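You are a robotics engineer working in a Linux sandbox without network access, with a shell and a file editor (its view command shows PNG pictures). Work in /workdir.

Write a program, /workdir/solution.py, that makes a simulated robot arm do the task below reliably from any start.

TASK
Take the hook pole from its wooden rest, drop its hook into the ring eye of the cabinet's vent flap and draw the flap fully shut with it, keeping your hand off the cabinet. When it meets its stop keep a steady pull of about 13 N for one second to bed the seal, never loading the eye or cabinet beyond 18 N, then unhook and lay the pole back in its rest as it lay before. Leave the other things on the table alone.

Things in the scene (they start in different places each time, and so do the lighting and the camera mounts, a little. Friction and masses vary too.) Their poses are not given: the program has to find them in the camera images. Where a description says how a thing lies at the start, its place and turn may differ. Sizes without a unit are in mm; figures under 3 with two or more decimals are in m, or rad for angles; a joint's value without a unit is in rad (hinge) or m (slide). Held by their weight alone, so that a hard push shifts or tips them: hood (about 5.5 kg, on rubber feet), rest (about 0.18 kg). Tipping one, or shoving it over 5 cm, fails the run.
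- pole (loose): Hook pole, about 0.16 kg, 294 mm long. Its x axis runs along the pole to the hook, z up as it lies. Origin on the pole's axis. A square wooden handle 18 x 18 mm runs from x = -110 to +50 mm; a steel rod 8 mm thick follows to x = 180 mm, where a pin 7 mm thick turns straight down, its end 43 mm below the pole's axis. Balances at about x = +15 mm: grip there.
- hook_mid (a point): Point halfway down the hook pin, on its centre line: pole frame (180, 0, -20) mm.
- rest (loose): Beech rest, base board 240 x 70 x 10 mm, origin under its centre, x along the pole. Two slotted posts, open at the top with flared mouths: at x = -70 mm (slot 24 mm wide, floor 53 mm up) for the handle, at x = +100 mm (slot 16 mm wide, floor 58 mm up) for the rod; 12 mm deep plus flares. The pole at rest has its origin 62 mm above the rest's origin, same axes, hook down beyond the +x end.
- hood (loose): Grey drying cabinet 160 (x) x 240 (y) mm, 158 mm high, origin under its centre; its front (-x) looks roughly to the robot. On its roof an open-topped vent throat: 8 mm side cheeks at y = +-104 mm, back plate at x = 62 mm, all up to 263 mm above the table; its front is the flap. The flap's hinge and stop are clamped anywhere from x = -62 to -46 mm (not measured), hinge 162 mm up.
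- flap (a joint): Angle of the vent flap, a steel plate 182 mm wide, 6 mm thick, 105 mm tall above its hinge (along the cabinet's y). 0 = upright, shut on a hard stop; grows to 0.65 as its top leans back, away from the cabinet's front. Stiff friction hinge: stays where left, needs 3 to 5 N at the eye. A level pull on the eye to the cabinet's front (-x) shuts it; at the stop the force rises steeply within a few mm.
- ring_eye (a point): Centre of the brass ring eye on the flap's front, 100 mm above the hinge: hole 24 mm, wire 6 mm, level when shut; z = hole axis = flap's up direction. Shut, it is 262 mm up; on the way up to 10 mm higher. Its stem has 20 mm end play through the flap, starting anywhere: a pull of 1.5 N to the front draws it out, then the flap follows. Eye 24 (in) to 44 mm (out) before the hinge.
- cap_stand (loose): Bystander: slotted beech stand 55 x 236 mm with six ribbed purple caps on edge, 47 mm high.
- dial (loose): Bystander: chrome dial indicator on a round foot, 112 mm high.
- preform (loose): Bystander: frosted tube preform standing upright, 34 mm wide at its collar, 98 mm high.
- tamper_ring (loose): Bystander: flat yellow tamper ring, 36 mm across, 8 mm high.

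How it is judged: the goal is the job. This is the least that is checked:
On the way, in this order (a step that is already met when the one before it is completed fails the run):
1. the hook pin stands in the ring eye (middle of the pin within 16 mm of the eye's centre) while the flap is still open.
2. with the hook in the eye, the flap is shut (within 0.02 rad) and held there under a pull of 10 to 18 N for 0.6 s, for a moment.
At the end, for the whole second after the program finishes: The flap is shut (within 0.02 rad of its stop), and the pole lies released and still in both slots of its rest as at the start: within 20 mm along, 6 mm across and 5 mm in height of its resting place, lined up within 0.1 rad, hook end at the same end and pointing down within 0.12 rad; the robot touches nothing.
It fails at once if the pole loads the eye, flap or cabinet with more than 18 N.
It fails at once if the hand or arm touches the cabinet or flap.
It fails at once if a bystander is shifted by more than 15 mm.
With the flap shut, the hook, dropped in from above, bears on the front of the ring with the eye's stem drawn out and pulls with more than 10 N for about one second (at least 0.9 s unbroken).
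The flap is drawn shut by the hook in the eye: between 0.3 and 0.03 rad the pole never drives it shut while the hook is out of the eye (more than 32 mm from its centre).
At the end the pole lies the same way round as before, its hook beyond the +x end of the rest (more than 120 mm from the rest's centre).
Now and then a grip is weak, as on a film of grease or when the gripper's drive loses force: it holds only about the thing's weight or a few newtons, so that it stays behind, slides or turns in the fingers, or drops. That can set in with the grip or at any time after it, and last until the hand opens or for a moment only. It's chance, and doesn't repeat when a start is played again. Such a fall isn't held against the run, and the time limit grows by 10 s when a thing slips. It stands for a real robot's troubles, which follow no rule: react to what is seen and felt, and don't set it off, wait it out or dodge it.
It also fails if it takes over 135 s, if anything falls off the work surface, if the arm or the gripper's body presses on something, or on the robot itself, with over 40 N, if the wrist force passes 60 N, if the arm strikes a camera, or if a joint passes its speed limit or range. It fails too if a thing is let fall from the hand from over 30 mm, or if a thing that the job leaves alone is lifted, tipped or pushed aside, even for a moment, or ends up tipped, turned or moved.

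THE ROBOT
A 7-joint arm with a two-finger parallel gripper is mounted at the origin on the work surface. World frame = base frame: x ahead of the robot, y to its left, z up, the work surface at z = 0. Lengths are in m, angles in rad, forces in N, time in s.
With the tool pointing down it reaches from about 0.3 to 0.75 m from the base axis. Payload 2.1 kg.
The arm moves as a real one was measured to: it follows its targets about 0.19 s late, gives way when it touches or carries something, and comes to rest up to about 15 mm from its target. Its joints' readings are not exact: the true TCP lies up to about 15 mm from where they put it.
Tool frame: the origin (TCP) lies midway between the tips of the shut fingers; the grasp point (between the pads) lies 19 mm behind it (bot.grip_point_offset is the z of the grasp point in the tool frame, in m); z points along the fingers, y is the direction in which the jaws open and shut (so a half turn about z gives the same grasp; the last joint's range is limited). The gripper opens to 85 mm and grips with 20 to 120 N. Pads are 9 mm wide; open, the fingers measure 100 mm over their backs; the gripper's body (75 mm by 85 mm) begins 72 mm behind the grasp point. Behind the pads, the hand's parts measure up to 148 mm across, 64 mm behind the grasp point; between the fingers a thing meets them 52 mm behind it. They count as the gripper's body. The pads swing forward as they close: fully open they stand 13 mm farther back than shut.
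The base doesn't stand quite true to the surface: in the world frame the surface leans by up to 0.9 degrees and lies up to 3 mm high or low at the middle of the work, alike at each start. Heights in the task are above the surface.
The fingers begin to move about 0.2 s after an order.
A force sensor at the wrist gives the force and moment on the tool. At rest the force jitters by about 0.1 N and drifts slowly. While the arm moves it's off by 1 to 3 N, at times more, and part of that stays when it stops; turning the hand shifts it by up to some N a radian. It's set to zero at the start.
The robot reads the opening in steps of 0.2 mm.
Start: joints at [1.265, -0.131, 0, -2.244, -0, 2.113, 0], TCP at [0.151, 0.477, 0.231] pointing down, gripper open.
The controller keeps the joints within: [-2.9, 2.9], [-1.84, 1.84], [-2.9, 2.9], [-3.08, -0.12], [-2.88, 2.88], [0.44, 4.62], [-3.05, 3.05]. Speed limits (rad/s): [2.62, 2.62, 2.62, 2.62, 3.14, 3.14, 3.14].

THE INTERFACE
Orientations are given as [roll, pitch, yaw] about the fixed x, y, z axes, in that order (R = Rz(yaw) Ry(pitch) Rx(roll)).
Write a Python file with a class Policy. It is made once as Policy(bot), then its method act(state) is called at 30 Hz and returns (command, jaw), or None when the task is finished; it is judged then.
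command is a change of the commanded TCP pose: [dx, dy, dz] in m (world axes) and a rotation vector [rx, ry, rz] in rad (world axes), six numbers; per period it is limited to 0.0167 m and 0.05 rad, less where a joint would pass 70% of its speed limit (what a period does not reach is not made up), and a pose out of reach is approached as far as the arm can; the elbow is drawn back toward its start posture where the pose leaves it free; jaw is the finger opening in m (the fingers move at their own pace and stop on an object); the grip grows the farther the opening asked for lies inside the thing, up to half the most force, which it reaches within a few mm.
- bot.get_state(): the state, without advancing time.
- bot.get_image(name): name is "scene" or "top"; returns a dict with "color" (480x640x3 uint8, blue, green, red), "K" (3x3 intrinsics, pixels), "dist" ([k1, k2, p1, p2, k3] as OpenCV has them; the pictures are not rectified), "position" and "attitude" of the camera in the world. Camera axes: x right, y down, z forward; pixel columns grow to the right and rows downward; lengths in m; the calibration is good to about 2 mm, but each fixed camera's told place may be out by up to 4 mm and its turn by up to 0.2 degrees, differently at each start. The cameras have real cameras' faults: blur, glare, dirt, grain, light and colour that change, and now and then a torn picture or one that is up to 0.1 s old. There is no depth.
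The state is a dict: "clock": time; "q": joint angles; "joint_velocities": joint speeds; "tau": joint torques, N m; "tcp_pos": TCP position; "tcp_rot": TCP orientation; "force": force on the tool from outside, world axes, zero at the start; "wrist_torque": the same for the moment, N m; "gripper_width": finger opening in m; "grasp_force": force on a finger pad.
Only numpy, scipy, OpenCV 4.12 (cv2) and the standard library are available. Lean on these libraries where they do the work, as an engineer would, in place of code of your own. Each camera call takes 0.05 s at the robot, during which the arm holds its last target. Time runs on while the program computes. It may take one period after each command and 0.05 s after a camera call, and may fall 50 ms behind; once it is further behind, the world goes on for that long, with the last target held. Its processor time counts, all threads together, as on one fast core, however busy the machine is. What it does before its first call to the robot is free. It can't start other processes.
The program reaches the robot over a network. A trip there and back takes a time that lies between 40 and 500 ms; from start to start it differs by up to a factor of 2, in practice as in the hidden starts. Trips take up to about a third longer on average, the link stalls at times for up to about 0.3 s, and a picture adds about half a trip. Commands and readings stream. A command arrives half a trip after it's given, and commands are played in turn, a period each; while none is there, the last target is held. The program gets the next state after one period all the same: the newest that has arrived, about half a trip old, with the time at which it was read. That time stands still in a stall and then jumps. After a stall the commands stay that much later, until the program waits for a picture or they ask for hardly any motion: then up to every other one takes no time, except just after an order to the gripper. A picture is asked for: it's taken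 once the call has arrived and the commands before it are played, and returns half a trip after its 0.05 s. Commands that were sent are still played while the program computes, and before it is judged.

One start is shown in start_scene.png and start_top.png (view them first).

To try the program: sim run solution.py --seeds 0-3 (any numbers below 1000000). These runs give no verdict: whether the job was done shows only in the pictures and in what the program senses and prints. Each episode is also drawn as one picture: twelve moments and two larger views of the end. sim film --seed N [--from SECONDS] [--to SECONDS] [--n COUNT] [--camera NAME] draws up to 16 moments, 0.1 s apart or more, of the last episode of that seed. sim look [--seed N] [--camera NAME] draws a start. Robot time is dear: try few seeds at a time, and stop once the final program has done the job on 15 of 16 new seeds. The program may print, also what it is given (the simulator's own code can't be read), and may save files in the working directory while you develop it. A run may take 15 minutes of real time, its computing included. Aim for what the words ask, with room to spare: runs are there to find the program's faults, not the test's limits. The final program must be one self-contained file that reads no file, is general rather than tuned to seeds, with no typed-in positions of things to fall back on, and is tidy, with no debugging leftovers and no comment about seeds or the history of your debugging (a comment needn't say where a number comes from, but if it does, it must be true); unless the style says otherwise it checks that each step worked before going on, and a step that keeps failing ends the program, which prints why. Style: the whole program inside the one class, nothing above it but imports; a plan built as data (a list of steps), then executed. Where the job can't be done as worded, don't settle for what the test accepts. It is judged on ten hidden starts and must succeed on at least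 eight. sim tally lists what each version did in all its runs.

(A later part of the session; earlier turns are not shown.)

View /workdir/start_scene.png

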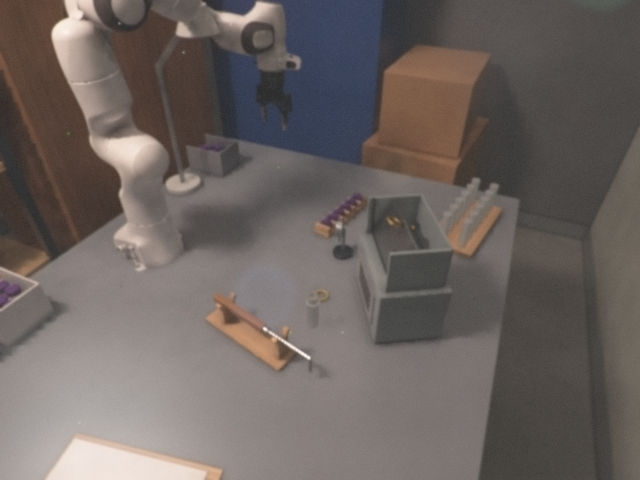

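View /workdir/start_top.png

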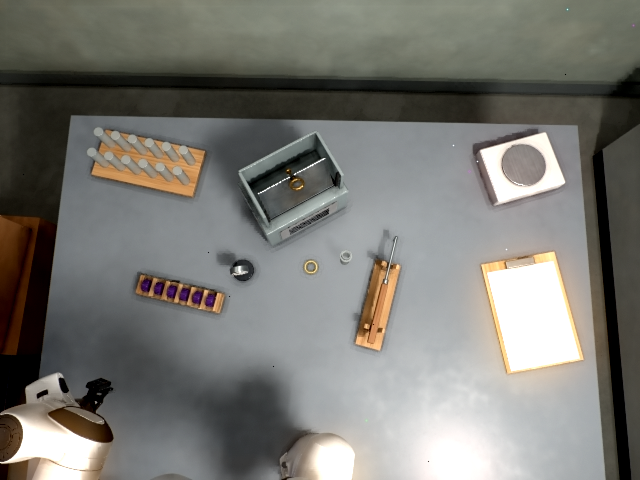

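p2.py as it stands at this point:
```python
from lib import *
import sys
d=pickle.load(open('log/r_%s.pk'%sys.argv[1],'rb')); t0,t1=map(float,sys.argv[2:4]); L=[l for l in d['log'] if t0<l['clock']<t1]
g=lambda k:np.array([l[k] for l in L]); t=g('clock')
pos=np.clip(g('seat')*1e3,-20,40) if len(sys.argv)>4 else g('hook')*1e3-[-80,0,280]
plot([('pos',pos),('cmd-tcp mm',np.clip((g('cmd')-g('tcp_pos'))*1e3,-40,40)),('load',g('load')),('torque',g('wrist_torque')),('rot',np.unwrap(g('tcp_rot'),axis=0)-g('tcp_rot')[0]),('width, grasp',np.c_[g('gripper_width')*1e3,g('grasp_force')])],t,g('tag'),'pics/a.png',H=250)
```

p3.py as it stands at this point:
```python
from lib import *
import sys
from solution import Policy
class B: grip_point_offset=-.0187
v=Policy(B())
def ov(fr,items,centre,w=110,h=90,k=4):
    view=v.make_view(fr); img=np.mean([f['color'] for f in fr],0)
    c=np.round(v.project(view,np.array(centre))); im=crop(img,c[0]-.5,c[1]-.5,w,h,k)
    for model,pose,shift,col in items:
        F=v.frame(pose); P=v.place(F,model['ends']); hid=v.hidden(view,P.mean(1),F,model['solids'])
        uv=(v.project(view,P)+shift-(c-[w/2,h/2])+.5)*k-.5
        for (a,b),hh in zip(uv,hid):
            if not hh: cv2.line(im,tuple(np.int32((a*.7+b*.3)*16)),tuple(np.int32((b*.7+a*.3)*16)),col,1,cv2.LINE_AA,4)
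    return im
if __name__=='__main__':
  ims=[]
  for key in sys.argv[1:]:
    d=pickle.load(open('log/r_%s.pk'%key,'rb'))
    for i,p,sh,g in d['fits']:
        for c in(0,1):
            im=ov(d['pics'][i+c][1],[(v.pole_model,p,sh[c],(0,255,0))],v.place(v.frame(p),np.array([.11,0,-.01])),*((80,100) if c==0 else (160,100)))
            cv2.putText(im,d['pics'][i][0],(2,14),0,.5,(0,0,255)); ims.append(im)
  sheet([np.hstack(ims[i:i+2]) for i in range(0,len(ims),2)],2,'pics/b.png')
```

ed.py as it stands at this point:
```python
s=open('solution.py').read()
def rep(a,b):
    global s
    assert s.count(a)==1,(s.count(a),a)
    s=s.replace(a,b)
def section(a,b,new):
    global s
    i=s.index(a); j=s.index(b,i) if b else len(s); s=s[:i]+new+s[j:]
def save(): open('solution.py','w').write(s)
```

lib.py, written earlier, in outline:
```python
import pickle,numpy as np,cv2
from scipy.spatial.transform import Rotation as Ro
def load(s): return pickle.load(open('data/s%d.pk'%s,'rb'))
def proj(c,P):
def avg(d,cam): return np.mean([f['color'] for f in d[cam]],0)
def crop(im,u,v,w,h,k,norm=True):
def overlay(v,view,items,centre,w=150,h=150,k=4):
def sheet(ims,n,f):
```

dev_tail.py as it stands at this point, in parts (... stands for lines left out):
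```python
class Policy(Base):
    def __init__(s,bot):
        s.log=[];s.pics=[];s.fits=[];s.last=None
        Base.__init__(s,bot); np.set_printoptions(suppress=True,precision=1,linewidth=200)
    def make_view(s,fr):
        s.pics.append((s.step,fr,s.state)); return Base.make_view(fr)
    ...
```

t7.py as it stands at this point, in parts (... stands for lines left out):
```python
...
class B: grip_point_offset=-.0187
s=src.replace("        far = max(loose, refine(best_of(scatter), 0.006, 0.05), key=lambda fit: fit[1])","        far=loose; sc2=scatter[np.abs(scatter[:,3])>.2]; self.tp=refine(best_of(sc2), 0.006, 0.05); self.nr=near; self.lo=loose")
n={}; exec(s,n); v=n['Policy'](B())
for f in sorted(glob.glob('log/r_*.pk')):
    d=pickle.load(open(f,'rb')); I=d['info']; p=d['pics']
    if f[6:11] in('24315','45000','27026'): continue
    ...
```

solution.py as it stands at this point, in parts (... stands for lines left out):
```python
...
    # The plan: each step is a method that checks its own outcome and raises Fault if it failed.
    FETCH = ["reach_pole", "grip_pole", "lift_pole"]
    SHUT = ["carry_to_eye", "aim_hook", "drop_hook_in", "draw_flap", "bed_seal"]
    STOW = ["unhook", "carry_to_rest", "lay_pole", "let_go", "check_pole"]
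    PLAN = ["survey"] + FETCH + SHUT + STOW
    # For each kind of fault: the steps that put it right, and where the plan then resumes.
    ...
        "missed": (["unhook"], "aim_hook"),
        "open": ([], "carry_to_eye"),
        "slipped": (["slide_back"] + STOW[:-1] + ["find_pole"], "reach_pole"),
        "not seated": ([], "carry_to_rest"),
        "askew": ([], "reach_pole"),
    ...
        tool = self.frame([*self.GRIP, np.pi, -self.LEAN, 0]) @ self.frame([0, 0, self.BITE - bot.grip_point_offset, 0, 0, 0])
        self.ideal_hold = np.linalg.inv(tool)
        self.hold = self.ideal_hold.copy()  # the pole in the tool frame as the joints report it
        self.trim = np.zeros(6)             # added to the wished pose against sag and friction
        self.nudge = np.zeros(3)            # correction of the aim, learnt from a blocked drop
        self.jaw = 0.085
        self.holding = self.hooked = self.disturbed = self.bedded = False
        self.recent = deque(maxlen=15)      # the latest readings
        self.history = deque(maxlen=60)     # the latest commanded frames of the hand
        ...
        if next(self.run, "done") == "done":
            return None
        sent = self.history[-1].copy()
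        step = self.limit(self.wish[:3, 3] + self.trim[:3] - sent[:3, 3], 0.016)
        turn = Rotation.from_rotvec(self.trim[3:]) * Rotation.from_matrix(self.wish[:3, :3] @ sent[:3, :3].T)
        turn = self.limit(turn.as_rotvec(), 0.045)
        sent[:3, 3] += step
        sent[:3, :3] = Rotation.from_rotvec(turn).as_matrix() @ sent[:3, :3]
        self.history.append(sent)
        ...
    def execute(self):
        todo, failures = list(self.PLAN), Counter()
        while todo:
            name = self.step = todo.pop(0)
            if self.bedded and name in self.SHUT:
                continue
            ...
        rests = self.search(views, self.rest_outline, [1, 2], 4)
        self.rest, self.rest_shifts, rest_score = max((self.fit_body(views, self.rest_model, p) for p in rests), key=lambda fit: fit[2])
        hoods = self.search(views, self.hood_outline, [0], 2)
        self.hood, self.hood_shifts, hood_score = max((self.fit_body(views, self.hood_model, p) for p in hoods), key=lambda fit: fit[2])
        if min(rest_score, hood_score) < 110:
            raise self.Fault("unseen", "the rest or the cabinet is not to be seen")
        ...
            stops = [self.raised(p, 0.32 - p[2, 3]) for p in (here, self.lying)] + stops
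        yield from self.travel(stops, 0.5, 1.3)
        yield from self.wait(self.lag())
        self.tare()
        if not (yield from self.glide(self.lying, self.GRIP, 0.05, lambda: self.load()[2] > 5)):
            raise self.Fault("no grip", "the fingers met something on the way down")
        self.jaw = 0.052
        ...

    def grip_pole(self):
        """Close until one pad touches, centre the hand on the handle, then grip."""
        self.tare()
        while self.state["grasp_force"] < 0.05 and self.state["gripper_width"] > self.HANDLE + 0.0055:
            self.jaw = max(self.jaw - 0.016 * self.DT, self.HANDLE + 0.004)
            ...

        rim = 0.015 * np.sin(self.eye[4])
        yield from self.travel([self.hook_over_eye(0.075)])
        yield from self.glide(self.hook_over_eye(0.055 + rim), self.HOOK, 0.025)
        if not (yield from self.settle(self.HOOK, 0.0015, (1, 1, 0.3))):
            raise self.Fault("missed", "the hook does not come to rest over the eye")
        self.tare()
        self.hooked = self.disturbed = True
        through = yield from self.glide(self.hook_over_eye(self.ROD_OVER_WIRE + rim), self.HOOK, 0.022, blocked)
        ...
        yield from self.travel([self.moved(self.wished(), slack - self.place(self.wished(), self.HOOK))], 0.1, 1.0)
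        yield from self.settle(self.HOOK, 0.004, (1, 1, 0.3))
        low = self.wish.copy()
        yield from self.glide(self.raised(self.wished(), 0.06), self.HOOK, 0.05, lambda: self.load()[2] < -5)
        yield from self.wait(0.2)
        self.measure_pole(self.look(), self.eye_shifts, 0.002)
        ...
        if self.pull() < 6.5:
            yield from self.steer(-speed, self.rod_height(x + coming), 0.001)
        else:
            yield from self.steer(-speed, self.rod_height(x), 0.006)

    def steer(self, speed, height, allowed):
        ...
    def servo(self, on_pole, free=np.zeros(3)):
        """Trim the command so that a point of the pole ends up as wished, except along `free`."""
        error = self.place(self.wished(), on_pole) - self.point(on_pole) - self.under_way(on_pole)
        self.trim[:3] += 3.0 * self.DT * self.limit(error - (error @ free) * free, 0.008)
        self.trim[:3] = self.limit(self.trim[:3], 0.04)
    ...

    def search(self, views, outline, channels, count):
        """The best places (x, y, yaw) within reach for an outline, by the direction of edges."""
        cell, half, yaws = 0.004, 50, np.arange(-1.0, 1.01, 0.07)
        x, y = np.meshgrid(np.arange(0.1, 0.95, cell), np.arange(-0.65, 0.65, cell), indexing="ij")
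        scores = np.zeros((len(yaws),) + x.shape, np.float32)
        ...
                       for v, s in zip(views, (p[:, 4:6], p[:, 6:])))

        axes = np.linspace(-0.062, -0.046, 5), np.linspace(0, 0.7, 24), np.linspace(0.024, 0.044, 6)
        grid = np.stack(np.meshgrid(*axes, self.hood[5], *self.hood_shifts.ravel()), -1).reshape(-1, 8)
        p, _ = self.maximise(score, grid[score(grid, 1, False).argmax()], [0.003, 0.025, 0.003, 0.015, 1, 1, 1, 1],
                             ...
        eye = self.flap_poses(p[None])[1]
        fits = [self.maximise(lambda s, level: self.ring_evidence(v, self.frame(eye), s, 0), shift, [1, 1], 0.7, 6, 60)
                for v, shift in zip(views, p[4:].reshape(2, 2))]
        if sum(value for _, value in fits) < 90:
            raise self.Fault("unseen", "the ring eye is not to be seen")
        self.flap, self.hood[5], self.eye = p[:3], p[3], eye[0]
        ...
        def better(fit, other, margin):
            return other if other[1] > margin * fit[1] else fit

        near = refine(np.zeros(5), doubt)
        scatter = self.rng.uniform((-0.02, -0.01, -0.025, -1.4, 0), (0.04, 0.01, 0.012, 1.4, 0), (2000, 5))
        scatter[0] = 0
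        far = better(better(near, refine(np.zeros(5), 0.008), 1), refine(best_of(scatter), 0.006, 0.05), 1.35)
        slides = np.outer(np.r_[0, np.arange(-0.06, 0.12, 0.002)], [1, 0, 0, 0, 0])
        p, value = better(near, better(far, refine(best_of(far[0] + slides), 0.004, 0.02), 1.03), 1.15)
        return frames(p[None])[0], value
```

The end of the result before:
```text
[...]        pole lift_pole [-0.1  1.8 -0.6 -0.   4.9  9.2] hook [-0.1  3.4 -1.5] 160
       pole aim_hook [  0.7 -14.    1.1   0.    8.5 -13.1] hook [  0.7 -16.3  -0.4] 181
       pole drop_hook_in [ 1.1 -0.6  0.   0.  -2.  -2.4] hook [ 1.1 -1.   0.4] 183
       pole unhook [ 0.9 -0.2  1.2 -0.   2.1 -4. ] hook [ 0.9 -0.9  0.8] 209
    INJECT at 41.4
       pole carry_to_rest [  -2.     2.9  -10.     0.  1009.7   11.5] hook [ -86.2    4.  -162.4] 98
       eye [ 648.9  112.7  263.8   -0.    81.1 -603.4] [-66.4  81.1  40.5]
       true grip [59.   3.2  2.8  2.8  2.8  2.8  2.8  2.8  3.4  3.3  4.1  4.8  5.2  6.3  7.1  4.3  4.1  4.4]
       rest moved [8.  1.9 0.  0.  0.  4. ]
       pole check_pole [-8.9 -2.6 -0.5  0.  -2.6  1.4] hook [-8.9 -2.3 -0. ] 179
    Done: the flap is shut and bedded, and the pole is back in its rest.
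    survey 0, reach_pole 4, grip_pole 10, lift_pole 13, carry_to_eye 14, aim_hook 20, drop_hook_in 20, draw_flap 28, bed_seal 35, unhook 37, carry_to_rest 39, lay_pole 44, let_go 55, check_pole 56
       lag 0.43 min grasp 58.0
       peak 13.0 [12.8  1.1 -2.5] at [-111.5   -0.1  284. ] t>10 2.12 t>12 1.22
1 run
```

```bash
cd /workdir; python3 p2.py 26624 26.5 43.5; python3 p3.py 26624 26520
```

View /workdir/pics/a.png

View /workdir/pics/b.png

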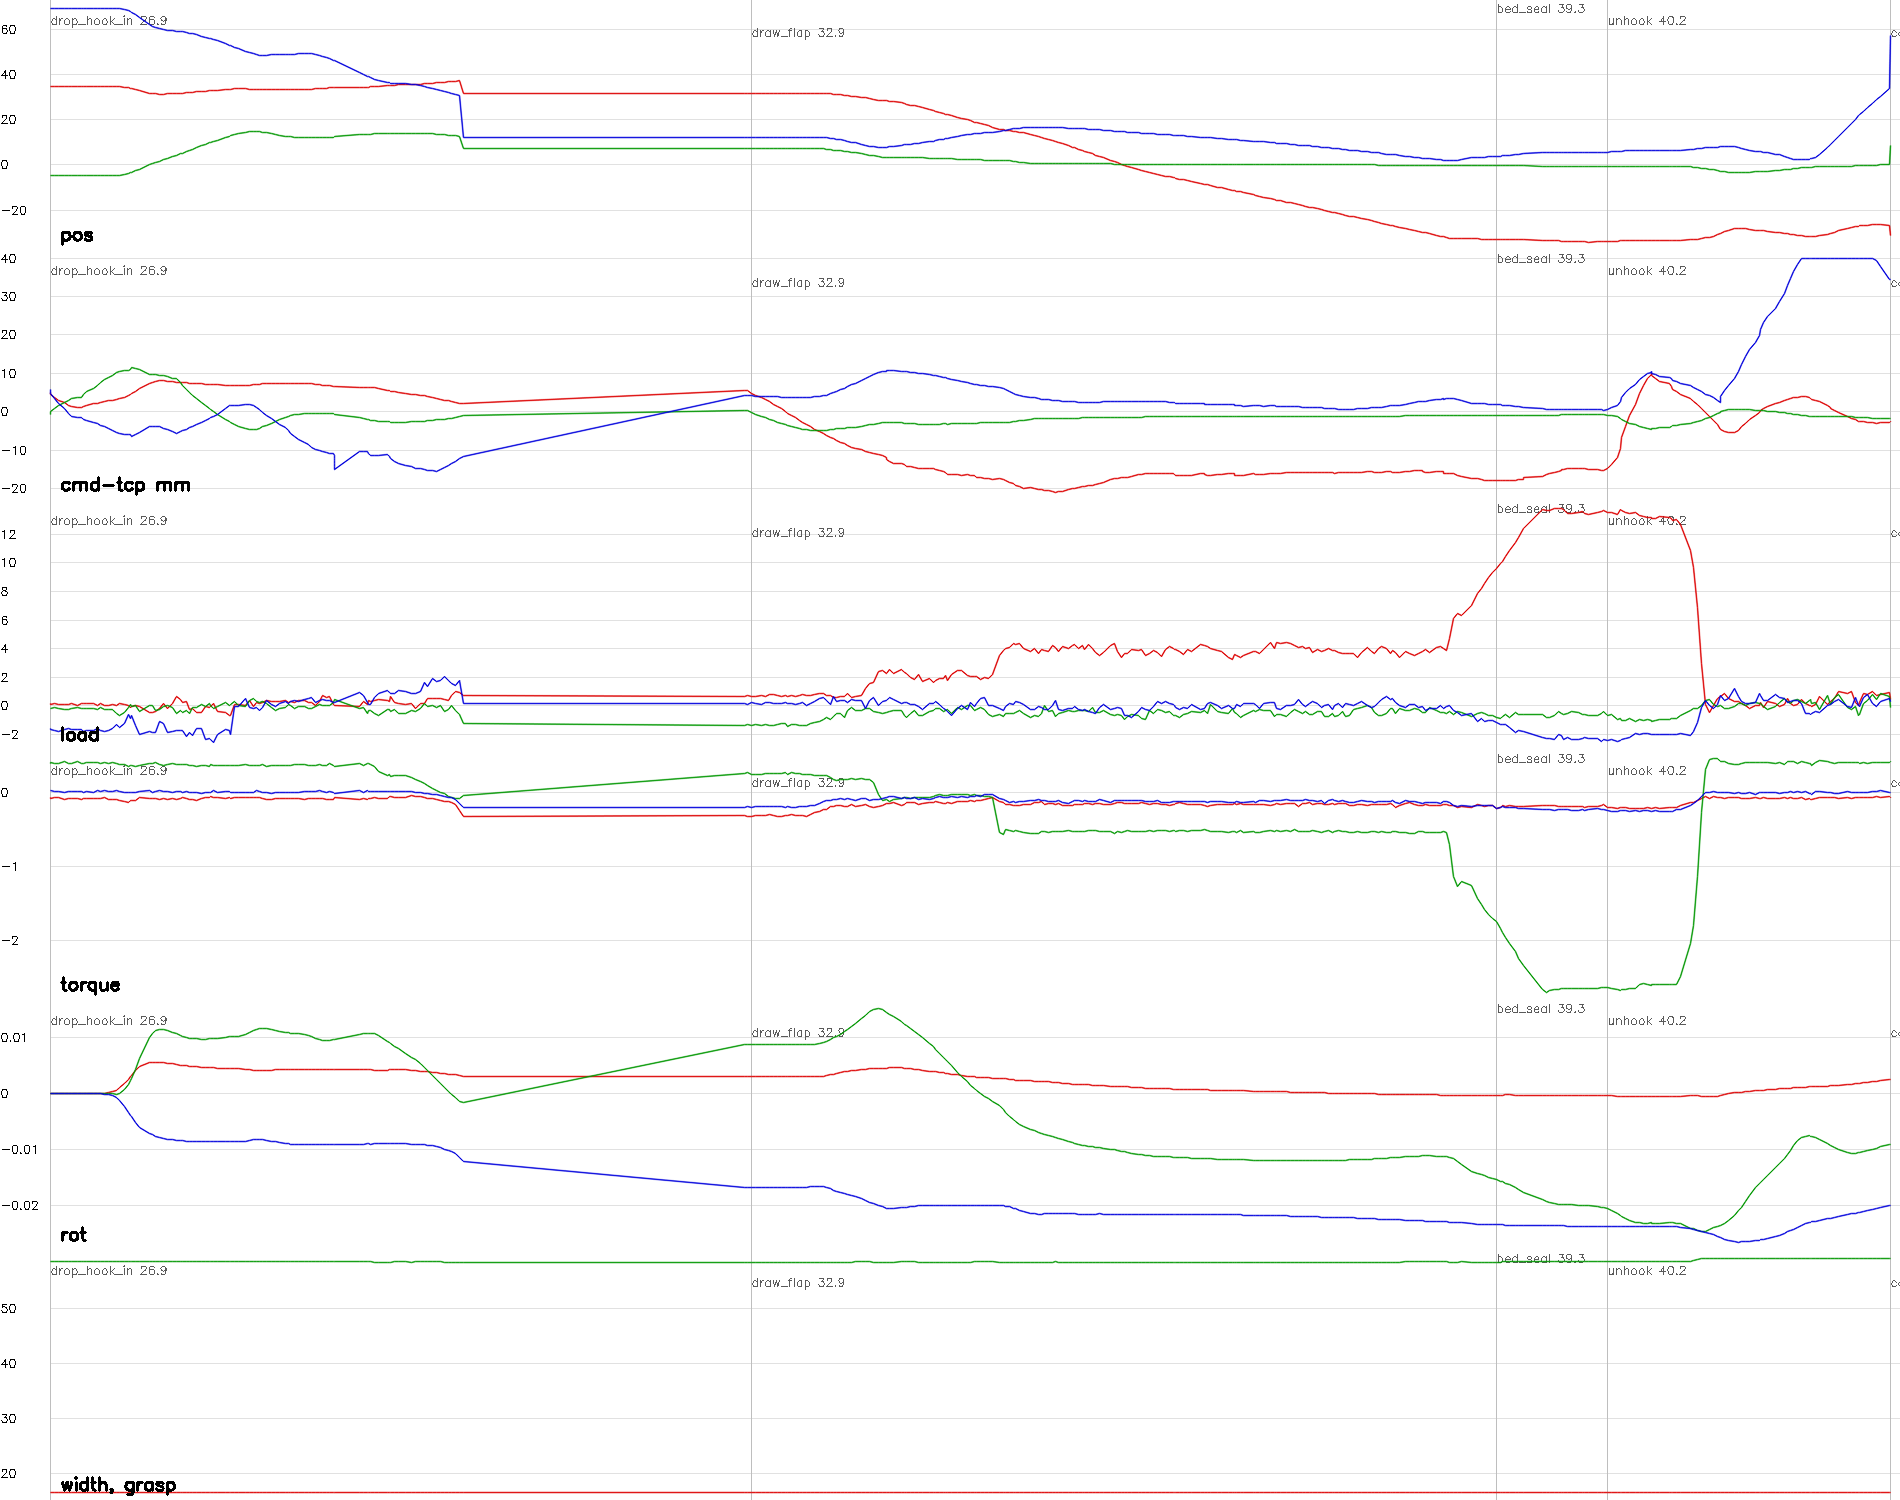

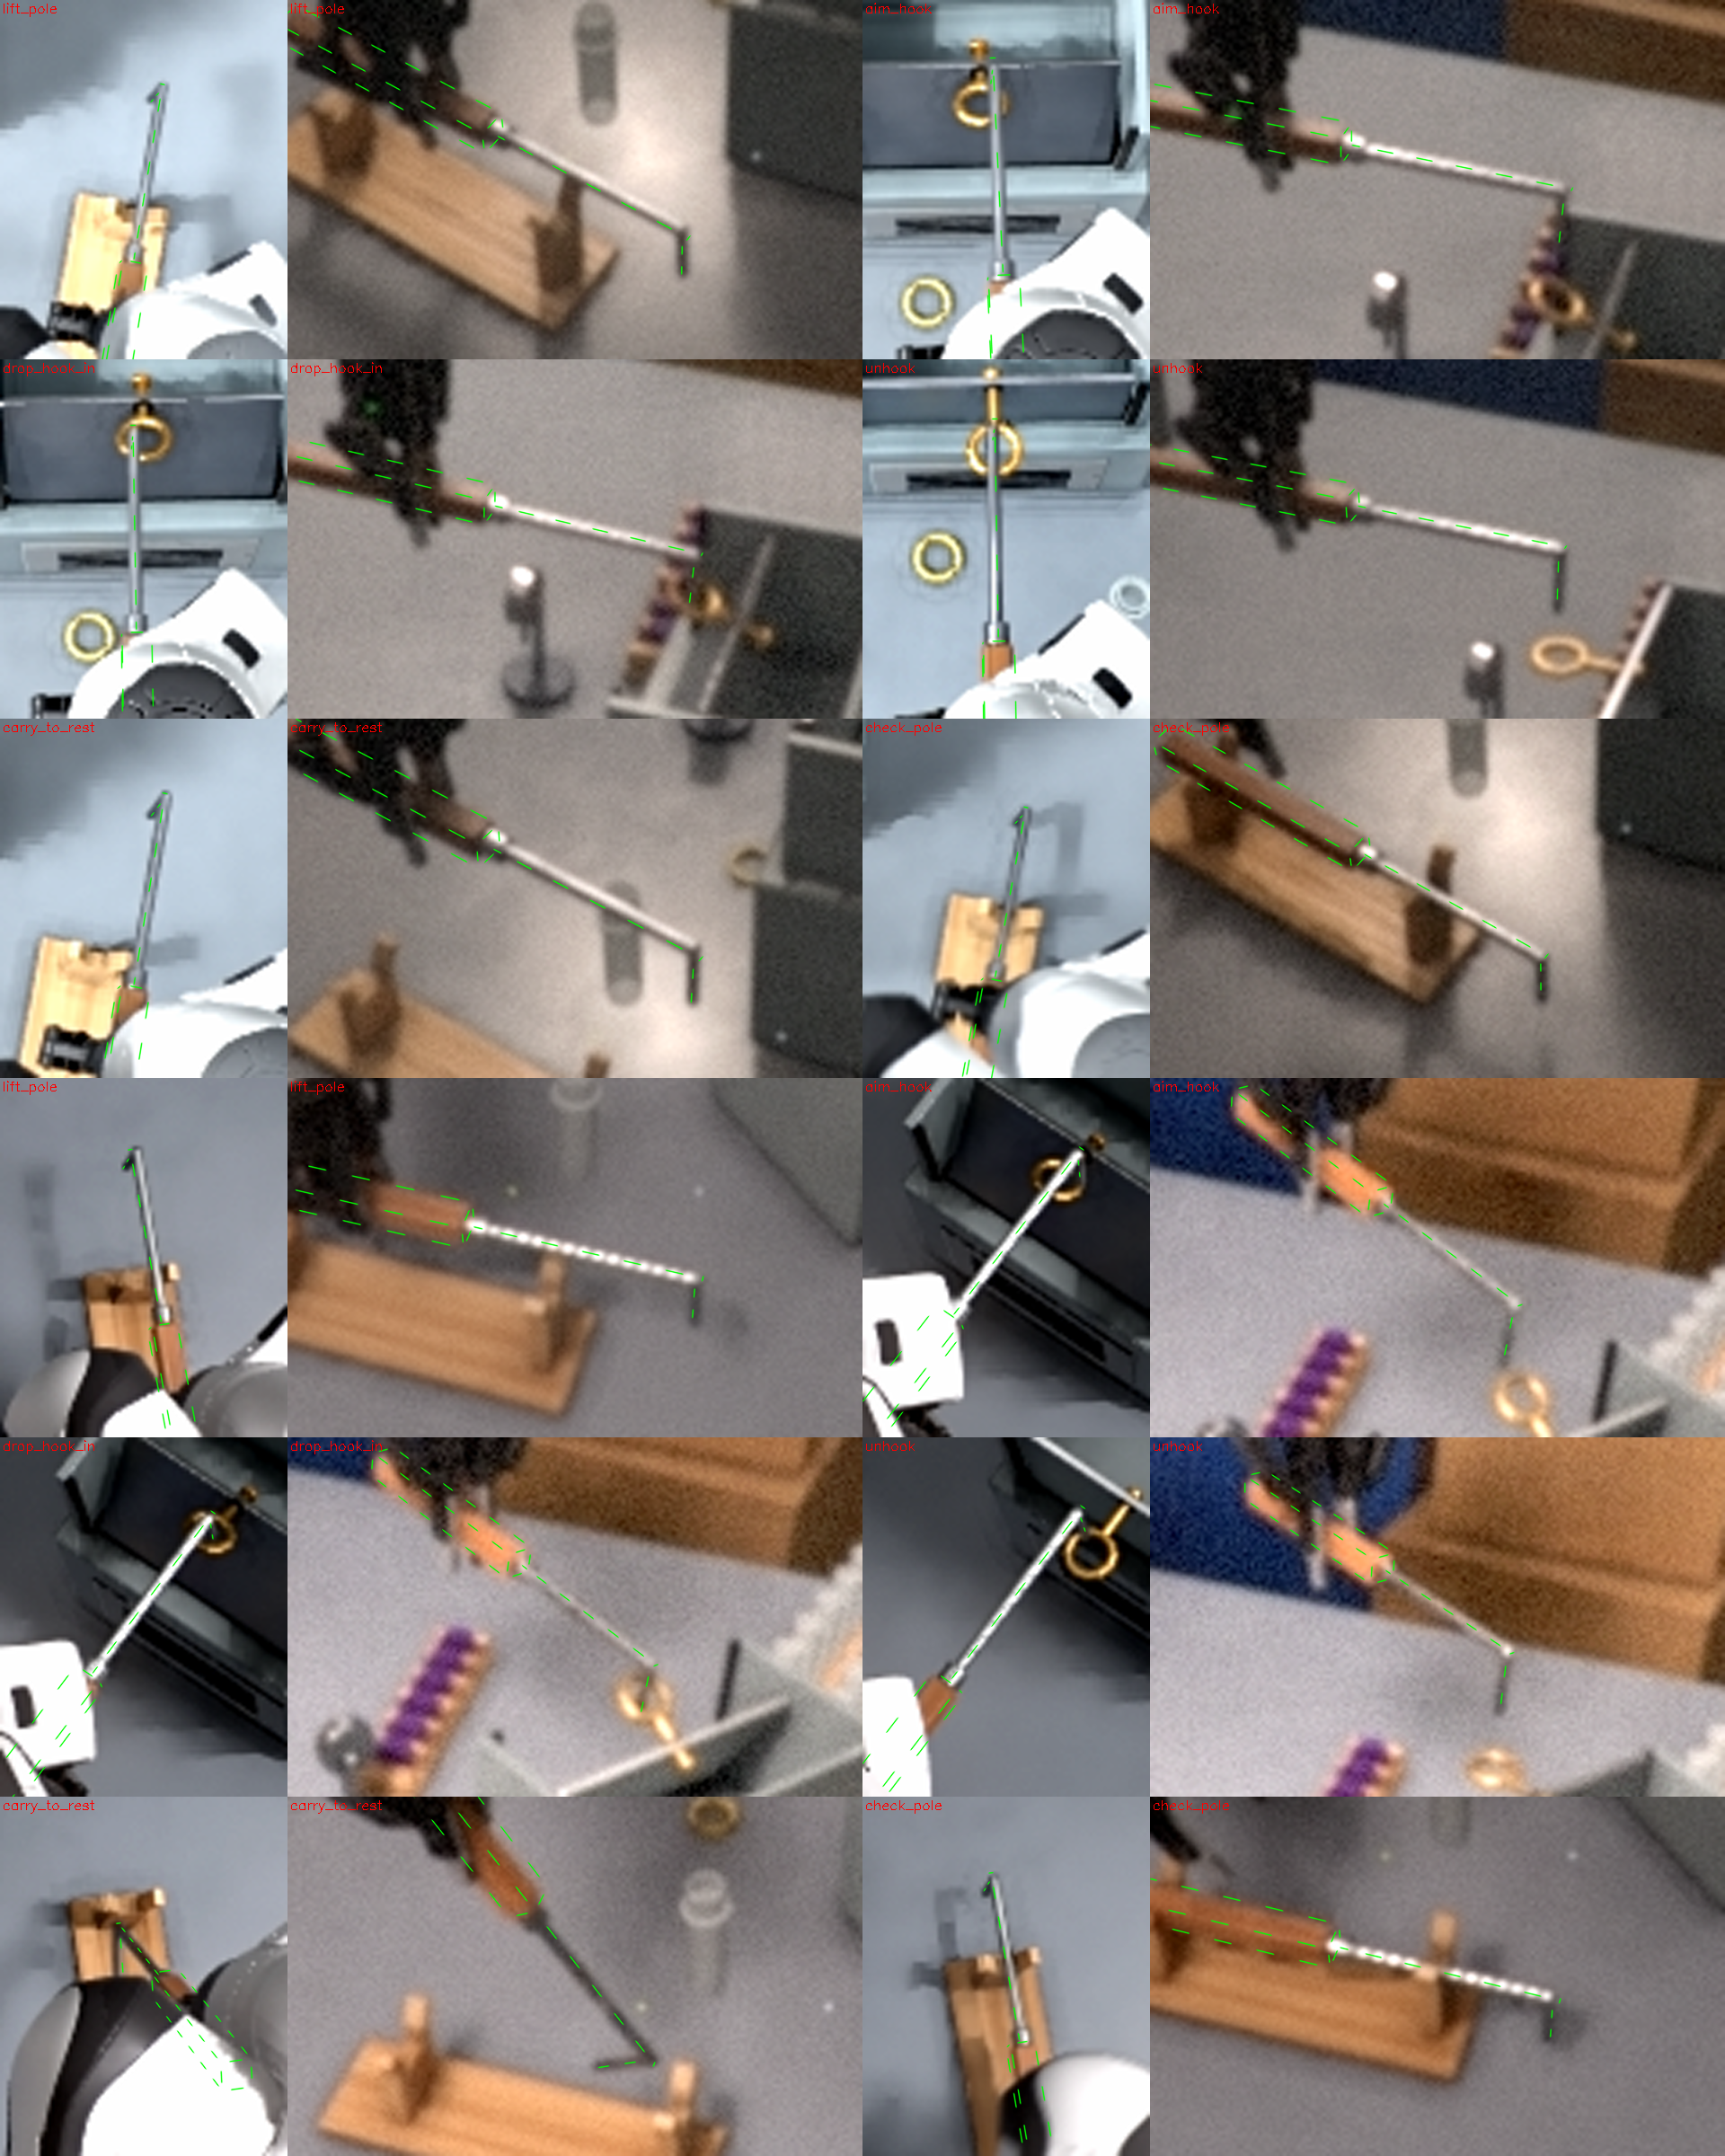

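```bash
cd /workdir; python3 - <<'E'
from ed import *
import ed
rep('''        self.trim = np.zeros(6)             # added to the wished pose against sag and friction''','''        self.trim = np.zeros(3)             # added to the wished position against sag and friction''')
rep('''        turn = Rotation.from_rotvec(self.trim[3:]) * Rotation.from_matrix(self.wish[:3, :3] @ sent[:3, :3].T)
        turn = self.limit(turn.as_rotvec(), 0.045)
''','''        turn = self.limit(Rotation.from_matrix(self.wish[:3, :3] @ sent[:3, :3].T).as_rotvec(), 0.045)
''')
ed.s=ed.s.replace("self.trim[:3]","self.trim")
rep("name = self.step = todo.pop(0)","name = todo.pop(0)")
rep("stop=bool","stop=lambda: False")
rep("np.arange(-1.0, 1.01, 0.07)","np.linspace(-1.25, 1.25, 37)")
rep('''        yield from self.glide(self.hook_over_eye(0.055 + rim)''','''        self.tare()
        yield from self.glide(self.hook_over_eye(0.055 + rim)''')
rep("        self.tare()\n        self.hooked = self.disturbed","        self.hooked = self.disturbed")
rep("self.rod_height(x), 0.006)","self.rod_height(x), 0.004)")
rep('''        yield from self.glide(self.raised(self.wished(), 0.06), self.HOOK''','''        clear = self.raised(self.wished(), self.hood[2] + 0.35 - slack[2])
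        yield from self.glide(clear, self.HOOK''')
section("        near = refine(np.zeros(5), doubt)","        slides =",'''        def scatter(low, high, count):
            return np.vstack([np.zeros(5), self.rng.uniform(low, high, (count, 5))])

        near = refine(np.zeros(5), doubt)
        shifted = scatter((-0.015, -0.025, -0.02, 0, 0), (0.015, 0.025, 0.02, 0, 0), 600)
        tipped = scatter((-0.02, -0.01, -0.025, -1.4, 0), (0.04, 0.01, 0.012, 1.4, 0), 2000)
        far = better(better(near, refine(best_of(shifted), 0.005), 1), refine(best_of(tipped), 0.006, 0.05), 1.35)
''')
rep("1.03), 1.15)","1.03),\n                          1.15 if doubt < 0.005 else 1.03)")
save()
t=open('dev_tail.py').read()
t=t.replace("        Base.__init__(s,bot);","""        def wrap(n,f):
            def g():
                s.step=n
                yield from f()
            return g
        for n in s.PLAN+['slide_back','find_pole']: setattr(s,n,wrap(n,getattr(s,n)))
        Base.__init__(s,bot);""")
open('dev_tail.py','w').write(t)
E
cat > t8.py <<'E'
from lib import *
import glob
np.set_printoptions(suppress=True,precision=2,linewidth=200)
class B: grip_point_offset=-.0187
n={}; exec(open('solution.py').read().replace("        if sum(value for _, value in fits) < 90:","        self.rv=[round(x[1]) for x in fits]\n        if 0:"),n); v=n['Policy'](B())
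Q=[]
for f in sorted(glob.glob('log/r_*.pk')):
    d=pickle.load(open(f,'rb')); I=d['info']; p=d['pics']; Q+=[l['q'] for l in d['log']]
    idx=[i for i in range(0,len(p),2) if p[i][0]=='carry_to_rest']; b=[l['hook'][0] for l in d['log'] if l['tag']=='bed_seal']
    if not idx or not b: continue
    i=idx[-1]; W=[v.make_view(p[i][1][:1]),v.make_view(p[i+1][1])]; o=[]
    for _ in range(3):
        v.hood=I['hood'].copy(); v.hood_shifts=I['hood_shifts']; v.fit_eye(W); o.append(round((v.flap[0]+.105*np.sin(v.flap[1])-b[-1]-.0525)*1e3,1))
    print(f[6:11],v.rv,np.array(o))
print(np.min(Q,0),np.max(Q,0))
E
python3 t8.py; sed -n 1,420p solution.py
```

```text
14232 [209, 118] [5.3 5.2 5.4]
22062 [251, 106] [-3.3 -3.4 -3.4]
25785 [134, 113] [2.7 2.6 2.8]
26443 [250, 87] [0.4 1.5 1.6]
26520 [250, 85] [1.3 0.4 4.5]
26624 [173, 135] [2.2 2.1 2.6]
27026 [178, 68] [2.6 2.5 2.4]
29707 [255, 106] [-1.5 -1.4 -1.3]
38755 [255, 85] [-3.1 -3.   2.4]
39483 [172, 120] [2.  6.2 2. ]
40873 [137, 144] [2.4 2.4 2.3]
41712 [196, 108] [-2.4  0.8  0.9]
41828 [167, 109] [3.7 3.3 3.4]
43772 [207, 64] [3.  3.1 2.9]
55395 [173, 66] [8.2 6.3 9.5]
69372 [166, 135] [ 0.1 -0.   0.5]
71288 [243, 85] [ 1.4 -1.7 -1.7]
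72062 [225, 103] [4.5 4.4 4.4]
72858 [183, 129] [2.5 2.5 2.5]
75721 [128, 99] [2.5 2.6 2.5]
79273 [241, 84] [2.8 2.8 1.4]
84825 [210, 79] [5.2 4.7 4. ]
92471 [139, 136] [3.2 3.2 3.2]
[-0.88 -1.1  -1.04 -2.86 -0.44  1.82 -2.11] [ 1.27  0.44  0.61 -1.88  1.53  2.99  1.26]
from collections import Counter, deque

import cv2
import numpy as np
from scipy.spatial.transform import Rotation


class Policy:
    """Shuts the cabinet's vent flap with the hook pole and lays the pole back in its rest.

    Things are found by fitting their edges to both cameras at once. The held pole is measured
    the same way right beside the eye and the rest, so that the errors of the cameras and of the
    joint readings drop out. A pose is [x, y, z, roll, pitch, yaw]; a frame is its 4x4 matrix.
    """

    # The plan: each step is a method that checks its own outcome and raises Fault if it failed.
    FETCH = ["reach_pole", "grip_pole", "lift_pole"]
    SHUT = ["carry_to_eye", "aim_hook", "drop_hook_in", "draw_flap", "bed_seal"]
    STOW = ["unhook", "carry_to_rest", "lay_pole", "let_go", "check_pole"]
    PLAN = ["survey"] + FETCH + SHUT + STOW
    # For each kind of fault: the steps that put it right, and where the plan then resumes.
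    REMEDIES = {
        "unseen": ([], None),
        "no grip": (["let_go", "find_pole"], "reach_pole"),
        "missed": (["unhook"], "aim_hook"),
        "open": ([], "carry_to_eye"),
        "slipped": (["slide_back"] + STOW[:-1] + ["find_pole"], "reach_pole"),
        "not seated": ([], "carry_to_rest"),
        "askew": ([], "reach_pole"),
    }
    TRIES = 3

    DT = 1 / 30
    UP = np.array([0.0, 0.0, 1.0])
    CAMERAS = ("top", "scene")
    GRIP = np.array([0.015, 0.0, 0.0])  # balance point, pole frame
    HOOK = np.array([0.180, 0.0, 0.0])  # where the pin leaves the rod, pole frame
    HANDLE = 0.018
    BITE = 0.006                        # the handle lies this far behind the middle of the pads
    SEAT = 0.062                        # height of the resting pole over the rest's origin
    LEAN = 0.25                         # the hand leans back so that the top camera sees the rod
    CRUISE = 0.42                       # height at which even a drooping pole clears the cabinet
    ROD_OVER_WIRE = 0.017               # height of the rod's axis over the front of the ring
    PIN_TO_WIRE = 0.0065                # between their centre lines when they touch
    PIN_AT_STOP = 0.0525                # how far before the hinge the pin bears on the shut flap's ring
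    FIRM = 25.0                         # least pad force of a sound grip
    PULL = 13.0
    STIFFNESS = 500.0                   # N/m by which the arm gives way to the pull

    class Fault(Exception):
        """A step did not work: args are the kind (a key of REMEDIES, or fatal) and the reason."""

    def __init__(self, bot):
        cv2.setNumThreads(1)
        self.bot = bot
        self.rng = np.random.default_rng(0)
        self.build_models()
        tool = self.frame([*self.GRIP, np.pi, -self.LEAN, 0]) @ self.frame([0, 0, self.BITE - bot.grip_point_offset, 0, 0, 0])
        self.ideal_hold = np.linalg.inv(tool)
        self.hold = self.ideal_hold.copy()  # the pole in the tool frame as the joints report it
        self.trim = np.zeros(3)             # added to the wished position against sag and friction
        self.nudge = np.zeros(3)            # correction of the aim, learnt from a blocked drop
        self.jaw = 0.085
        self.holding = self.hooked = self.disturbed = self.bedded = False
        self.recent = deque(maxlen=15)      # the latest readings
        self.history = deque(maxlen=60)     # the latest commanded frames of the hand
        self.picture_time = 0.5
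        self.stall = self.backlog = 0.0
        self.state = self.wish = None
        self.run = self.execute()

    def act(self, state):
        self.stall = self.stall + self.DT if self.recent and state["clock"] == self.recent[-1]["clock"] else 0.0
        self.backlog = max(self.backlog, self.stall)
        self.state = state
        self.recent.append(state)
        if self.wish is None:
            self.wish = self.hand()
            self.history.extend([self.hand()] * self.history.maxlen)
        if next(self.run, "done") == "done":
            return None
        sent = self.history[-1].copy()
        step = self.limit(self.wish[:3, 3] + self.trim - sent[:3, 3], 0.016)
        turn = self.limit(Rotation.from_matrix(self.wish[:3, :3] @ sent[:3, :3].T).as_rotvec(), 0.045)
        sent[:3, 3] += step
        sent[:3, :3] = Rotation.from_rotvec(turn).as_matrix() @ sent[:3, :3]
        self.history.append(sent)
        if np.linalg.norm(step) < 1e-4:
            self.backlog = max(0.0, self.backlog - 0.2 * self.DT)
        return np.r_[step, turn], self.jaw

    def execute(self):
        todo, failures = list(self.PLAN), Counter()
        while todo:
            name = todo.pop(0)
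            if self.bedded and name in self.SHUT:
                continue
            try:
                for _ in getattr(self, name)():
                    yield
                    self.watch()
            except self.Fault as fault:
                kind, reason = fault.args
                failures[name] += 1
                print(f"{self.state['clock']:.1f} s, {name}: {reason}")
                if kind not in self.REMEDIES or failures[name] >= self.TRIES:
                    print(f"Giving up: {name} failed {failures[name]} time(s): {reason}")
                    self.wish = self.hand()
                    yield from self.wait(0.5)
                    return
                remedy, resume = self.REMEDIES[kind]
                todo = remedy + (self.PLAN[self.PLAN.index(resume):] if resume else [name] + todo)
        print("Done: the flap is shut and bedded, and the pole is back in its rest.")

    # ------------------------------------------------------------------ steps

    def survey(self):
        """Find the rest with the pole in it, the cabinet, and the flap with its eye."""
        views = self.look((2, 4))
        self.backdrop = views
        rests = self.search(views, self.rest_outline, [1, 2], 4)
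        self.rest, self.rest_shifts, rest_score = max((self.fit_body(views, self.rest_model, p) for p in rests), key=lambda fit: fit[2])
        hoods = self.search(views, self.hood_outline, [0], 2)
        self.hood, self.hood_shifts, hood_score = max((self.fit_body(views, self.hood_model, p) for p in hoods), key=lambda fit: fit[2])
        if min(rest_score, hood_score) < 110:
            raise self.Fault("unseen", "the rest or the cabinet is not to be seen")
        self.fit_eye(views)
        self.hinge = self.flap[0]
        self.first_seat = self.lying = self.seat()
        yield

    def reach_pole(self):
        """Put the open fingers on both sides of the handle's balance point."""
        self.hold = self.ideal_hold.copy()
        self.jaw = 0.06
        here, stops = self.wished(), [self.raised(self.lying, 0.05)]
        if np.linalg.norm(here[:2, 3] - self.lying[:2, 3]) > 0.1:
            stops = [self.raised(p, 0.32 - p[2, 3]) for p in (here, self.lying)] + stops
        yield from self.travel(stops, 0.5, 1.3)
        yield from self.wait(self.lag())
        self.tare()
        if not (yield from self.glide(self.lying, self.GRIP, 0.05, lambda: self.load()[2] > 5)):
            raise self.Fault("no grip", "the fingers met something on the way down")
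        self.jaw = 0.052
        yield from self.settle(self.GRIP, 0.0025)

    def grip_pole(self):
        """Close until one pad touches, centre the hand on the handle, then grip."""
        self.tare()
        while self.state["grasp_force"] < 0.05 and self.state["gripper_width"] > self.HANDLE + 0.0055:
            self.jaw = max(self.jaw - 0.016 * self.DT, self.HANDLE + 0.004)
            yield
        offset = (self.state["gripper_width"] - self.HANDLE) / 2
        if offset > 0.003:
            self.jaw = self.state["gripper_width"]
            across, twist = self.lying[:3, 1], 0.0
            for _ in range(10):
                twist += self.moment(1) @ np.cross(self.hand()[:3, 2], across)
                yield
            yield from self.travel([self.moved(self.wished(), np.sign(twist) * offset * across)])
            yield from self.settle(self.GRIP, 0.002)
        self.jaw = 0.0
        for _ in range(50):
            yield
            if self.state["grasp_force"] > 40:
                break
        if abs(self.state["gripper_width"] - self.HANDLE) > 0.005:
            raise self.Fault("no grip", "the fingers did not close on the handle")
        self.hold = np.linalg.inv(self.hand()) @ self.lying
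        self.grip_hold = self.rest_hold = self.hold
        self.holding = True

    def lift_pole(self):
        """Lift the pole out of its slots and see that it came along."""
        self.trim[2] = 0.008
        yield from self.travel([self.raised(self.lying, 0.05)], 0.1)
        yield from self.wait(0.2)
        self.measure_pole(self.look(), self.rest_shifts, 0.002)
        self.check_hold(self.grip_hold, 0.012)
        self.rest_hold = self.hold

    def carry_to_eye(self):
        yield from self.carry(self.hook_over_eye(0.08))

    def aim_hook(self):
        """Measure the hook over the eye, and the eye too if it may have moved."""
        yield from self.travel([self.hook_over_eye(0.08)])
        yield from self.wait(0.2)
        views = self.look((2, 2))
        self.measure_pole(views, self.eye_shifts, 0.008)
        self.fit_rest(views)
        self.check_hold(self.grip_hold, 0.022)
        self.eye_hold = self.hold
        if self.disturbed:
            self.fit_eye(views)

    def drop_hook_in(self):
        """Centre the pin over the hole, lower it through, and see that it stands there."""
        def blocked():
            return np.linalg.norm(self.load()) > 2.5

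        rim = 0.015 * np.sin(self.eye[4])
        yield from self.travel([self.hook_over_eye(0.075)])
        self.tare()
        yield from self.glide(self.hook_over_eye(0.055 + rim), self.HOOK, 0.025)
        if not (yield from self.settle(self.HOOK, 0.0015, (1, 1, 0.3))):
            raise self.Fault("missed", "the hook does not come to rest over the eye")
        self.hooked = self.disturbed = True
        through = yield from self.glide(self.hook_over_eye(self.ROD_OVER_WIRE + rim), self.HOOK, 0.022, blocked)
        yield from self.wait(0.2)
        if through:
            self.measure_pole(self.look(), self.eye_shifts, 0.002)
            yield from self.wait(0.1)
        if not through or blocked():
            self.nudge[:2] += self.limit(0.006 * self.load()[:2], 0.004)
            raise self.Fault("missed", "the pin was blocked on its way into the eye")
        self.check_hold(self.eye_hold, 0.012)
        self.eye_hold = self.hold
        miss = self.point(self.HOOK - 0.02 * self.UP) - self.eye[:3]
        if np.linalg.norm(miss[:2]) > 0.012 or miss[2] > 0.02:
            raise self.Fault("missed", "the pin does not stand in the eye")

    def draw_flap(self):
        """Pull along the eye's arc until the force shows the stop."""
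        self.taut = self.wire_path()[0][-2] + self.PIN_TO_WIRE - 0.007
        self.farthest = self.hinge - self.PIN_AT_STOP - 0.008
        while self.pull() < 9:
            yield from self.pull_step()
        if self.hook_in_hood()[0] > -0.085:
            raise self.Fault("missed", "the hook caught on something before the stop")

    def bed_seal(self):
        """Hold the pull for a second; the last part of it passes while the release is on its way."""
        start = since = self.state["clock"]
        while self.state["clock"] - since < 0.7:
            yield from self.pull_step()
            if abs(self.pull() - self.PULL) > 1.0:
                since = self.state["clock"]
            if self.state["clock"] - start > 10:
                raise self.Fault("missed", "the pull does not hold steady")
        self.bedded = True
        self.hinge = max(self.hinge, self.hook_in_hood()[0] + self.PIN_AT_STOP)

    def slide_back(self):
        """Push a pole that was drawn out of the fingers back to its balance point.

        Nose-heavy in a weak grip it would droop and stay in the eye. The push may have to open the
        flap fully before it meets enough resistance.
        """
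        wide_open = self.hinge + 0.044
        balanced = self.eye_hold @ self.frame([-0.002, 0, 0, 0, 0, 0]) if self.hooked else self.hold
        play, before = 0.037, None
        for _ in range(4):
            slid = self.hold_change(balanced)[0]
            if slid < 0.005:
                return
            start = self.hook_in_hood()[0]
            goal = start if before else min(start + play, wide_open)
            if before and before - slid < 0.003:
                goal = max(start, wide_open)
            self.bedded, self.hold, before = False, balanced, slid
            for _ in range(360):
                x, coming = self.hook_in_hood()[0], self.coming()[0]
                if x > goal - 0.001 or self.pull() < -8:
                    break
                fastest = 0.04 if x + coming + slid < wide_open - 0.008 else 0.012
                yield from self.steer(np.clip(4 * (goal - x - coming), 0, fastest), 0.281, 0.001)
            held = self.pull() < -8
            self.hold = balanced @ self.frame([slid / 2, 0, 0, 0, 0, 0])
            self.measure_pole(self.look((1, 1)), self.eye_shifts, 0.008)
            self.rest_hold = self.hold
            if held:
                return

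    def unhook(self):
        """Let the pull off, free the pin from the ring's wire, lift it out and see that it is clear."""
        if not self.hooked:
            return
        away = self.frame(self.hood)[:3, 0] * np.sign(self.pull()) * (abs(self.pull()) > 1)
        slack = self.point(self.HOOK) + 0.006 * away
        yield from self.travel([self.moved(self.wished(), slack - self.place(self.wished(), self.HOOK))], 0.1, 1.0)
        yield from self.settle(self.HOOK, 0.004, (1, 1, 0.3))
        low = self.wish.copy()
        clear = self.raised(self.wished(), self.hood[2] + 0.35 - slack[2])
        yield from self.glide(clear, self.HOOK, 0.05, lambda: self.load()[2] < -5)
        yield from self.wait(0.2)
        self.measure_pole(self.look(), self.eye_shifts, 0.002)
        if abs(self.hold_change(self.eye_hold)[4]) > 0.1:
            self.rest_hold = self.hold
        if self.point(self.HOOK - 0.043 * self.UP)[2] < self.hood[2] + 0.275:
            yield from self.travel([low @ self.hold], 0.06)
            yield from self.wait(0.2)
            self.hold = self.eye_hold
            self.measure_pole(self.look((1, 1)), self.eye_shifts, 0.008)
            self.eye_hold = self.eye_hold @ self.frame([min(0, self.hold_change(self.eye_hold)[0] - 0.006), 0, 0, 0, 0, 0])
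            raise self.Fault("slipped", "the hook stays in the eye")
        self.hooked = False

    def carry_to_rest(self):
        """Bring the pole over its slots, measure it there, and see that the flap has stayed shut."""
        self.hold = self.grip_hold
        yield from self.carry(self.raised(self.seat(), 0.19))
        yield from self.wait(0.2)
        views = self.look()
        self.hold = self.rest_hold
        self.measure_pole(views, self.rest_shifts, 0.002)
        self.rest_hold = self.hold
        if self.bedded:
            self.fit_eye(views)
            if self.flap[0] + 0.105 * np.sin(self.flap[1]) > self.hinge + 0.015:
                self.bedded = False
                raise self.Fault("open", "the flap stands open")

    def lay_pole(self):
        """Lower the pole into its slots until they carry it.

        The hand makes up for a pole that has tipped in it as far as it can; the slots do the rest.
        """
        tip = self.hold_change(self.ideal_hold)[4]
        pinch = self.frame([0, 0, self.bot.grip_point_offset - self.BITE, 0, 0, 0])
        left = tip - np.clip(tip, -0.7, 0.35)
        self.hold = pinch @ self.frame([0, 0, 0, 0, left, 0]) @ np.linalg.inv(pinch) @ self.hold
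        clear_of_post = max(0.0, -0.042 - np.linalg.inv(self.hold)[0, 3])
        seat = self.seat() @ self.frame([min(clear_of_post, 0.03), 0, 0, 0, 0, 0])

        def height():
            return self.point(self.GRIP)[2] - seat[2, 3]

        def carried():
            return self.load()[2] > (1.2 if height() < 0.007 else 9.0 if left else 3.5)

        if abs(tip) > 0.2:
            arm, foot = (0.165, 0.02) if tip > 0 else (-0.125, 0.043)
            arc = [seat @ self.frame([arm * (1 - np.cos(a)), 0, max(abs(arm) * np.sin(a) - foot, 0.05), 0, 0, 0])
                   for a in np.linspace(abs(tip), 0, 6)]
            yield from self.travel([self.raised(arc[0], 0.03)])
            yield from self.travel(arc, 0.1)
        yield from self.travel([self.raised(seat, 0.05)])
        yield from self.glide(self.raised(seat, 0.034), self.GRIP, 0.03)
        yield from self.settle(self.GRIP, 0.002, (0.5, 1, 0.2))
        self.tare()
        if (yield from self.glide(self.raised(seat, 0.002), self.GRIP, 0.02, carried)):
            yield from self.glide(self.raised(seat, -0.025), self.GRIP, 0.007, carried)
        yield from self.wait(self.lag())
        if height() > 0.009:
            raise self.Fault("not seated", "the pole stopped above its slots")

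    def let_go(self):
        self.holding = self.hooked = False
        self.jaw = 0.05
        for _ in range(60):
            yield
            if self.state["gripper_width"] > 0.03:
                break
        self.hold = self.ideal_hold.copy()
        self.trim[2] = 0.0
        yield from self.travel([self.raised(self.wished(), 0.12)], 0.3, 1.3)

    def find_pole(self):
        views = self.look()
        self.fit_rest(views)
        self.lying, score = self.fit_pole(views, self.rest_shifts, self.seat(), 0.002)
        at_start = sum(self.evidence(v, self.pole_model, self.first_seat[None], s, 0, [(self.hand(), self.hand_solids)])
                       for v, s in zip(self.backdrop, self.rest_shifts))
        if score < 0.55 * at_start or (np.abs(self.lying_error()[1:]) > (0.02, 0.025, 1, 0.3, 0.2)).any():
            raise self.Fault("unseen", "the pole is neither in the hand nor on its rest")
        yield

    def check_pole(self):
        yield from self.find_pole()
        if (np.abs(self.lying_error()) > (0.014, 0.007, 0.008, 1, 0.07, 0.07)).any():
            raise self.Fault("askew", "the pole does not lie in its slots")

    # ------------------------------------------------------------------ pulling and holding

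    def watch(self):
        if self.holding and self.state["gripper_width"] < 0.005:
            self.holding = False
            raise self.Fault("no grip", "the pole has left the fingers")
        if np.linalg.norm(self.state["force"]) > 20:
            raise self.Fault("fatal", "the hand or the pole has run into something")

    def pull_step(self):
        """One period of pulling: speed by the force still missing, height by the eye's arc."""
        yield from self.check_sliding()
        x, coming = self.hook_in_hood()[0], self.coming()[0]
        expected = self.pull() - self.STIFFNESS * coming
        speed = np.clip(0.005 * (self.PULL - expected), -0.02, 0.011) if x < -0.07 else 0.018 * (self.pull() < 8)
        if self.pull() < 6.5:
            yield from self.steer(-speed, self.rod_height(x + coming), 0.001)
        else:
            yield from self.steer(-speed, self.rod_height(x), 0.004)

    def steer(self, speed, height, allowed):
        """One period of motion along the cabinet's x, with the hook kept in its middle at a height."""
        error = (0, 1, 1) * (height * self.UP - self.hook_in_hood() - self.coming())
        velocity = 2.5 * (error - np.clip(error, -allowed, allowed)) + (speed, 0, 0)
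        if self.stall < 0.1:
            self.wish[:3, 3] += self.frame(self.hood)[:3, :3] @ self.limit(velocity, 0.05) * self.DT
        yield

    def coming(self):
        return self.under_way(self.HOOK) @ self.frame(self.hood)[:3, :3]

    def check_sliding(self):
        """If the grip feels weak, the flap too light or the stop overdue, look whether the pole slides."""
        x, weak = self.hook_in_hood()[0], self.state["grasp_force"] < self.FIRM
        light, overdue = x < self.taut and self.pull() < 2.5, x < self.farthest and self.pull() < 7
        if not (weak or light or overdue):
            return
        self.measure_pole(self.look(), self.eye_shifts, 0.008)
        self.check_hold(self.eye_hold, 0.008, weak)
        yield from self.wait(0.15)
        self.taut = self.hook_in_hood()[0] - 0.015
        self.farthest -= 0.008 * overdue
        if self.pull() < 0.7 or self.farthest < -0.14:
            raise self.Fault("missed", "the hook finds no hold in the eye")

    def wire_path(self):
        """The x and z through which the ring's front goes, from the stop back to where it was seen."""
```

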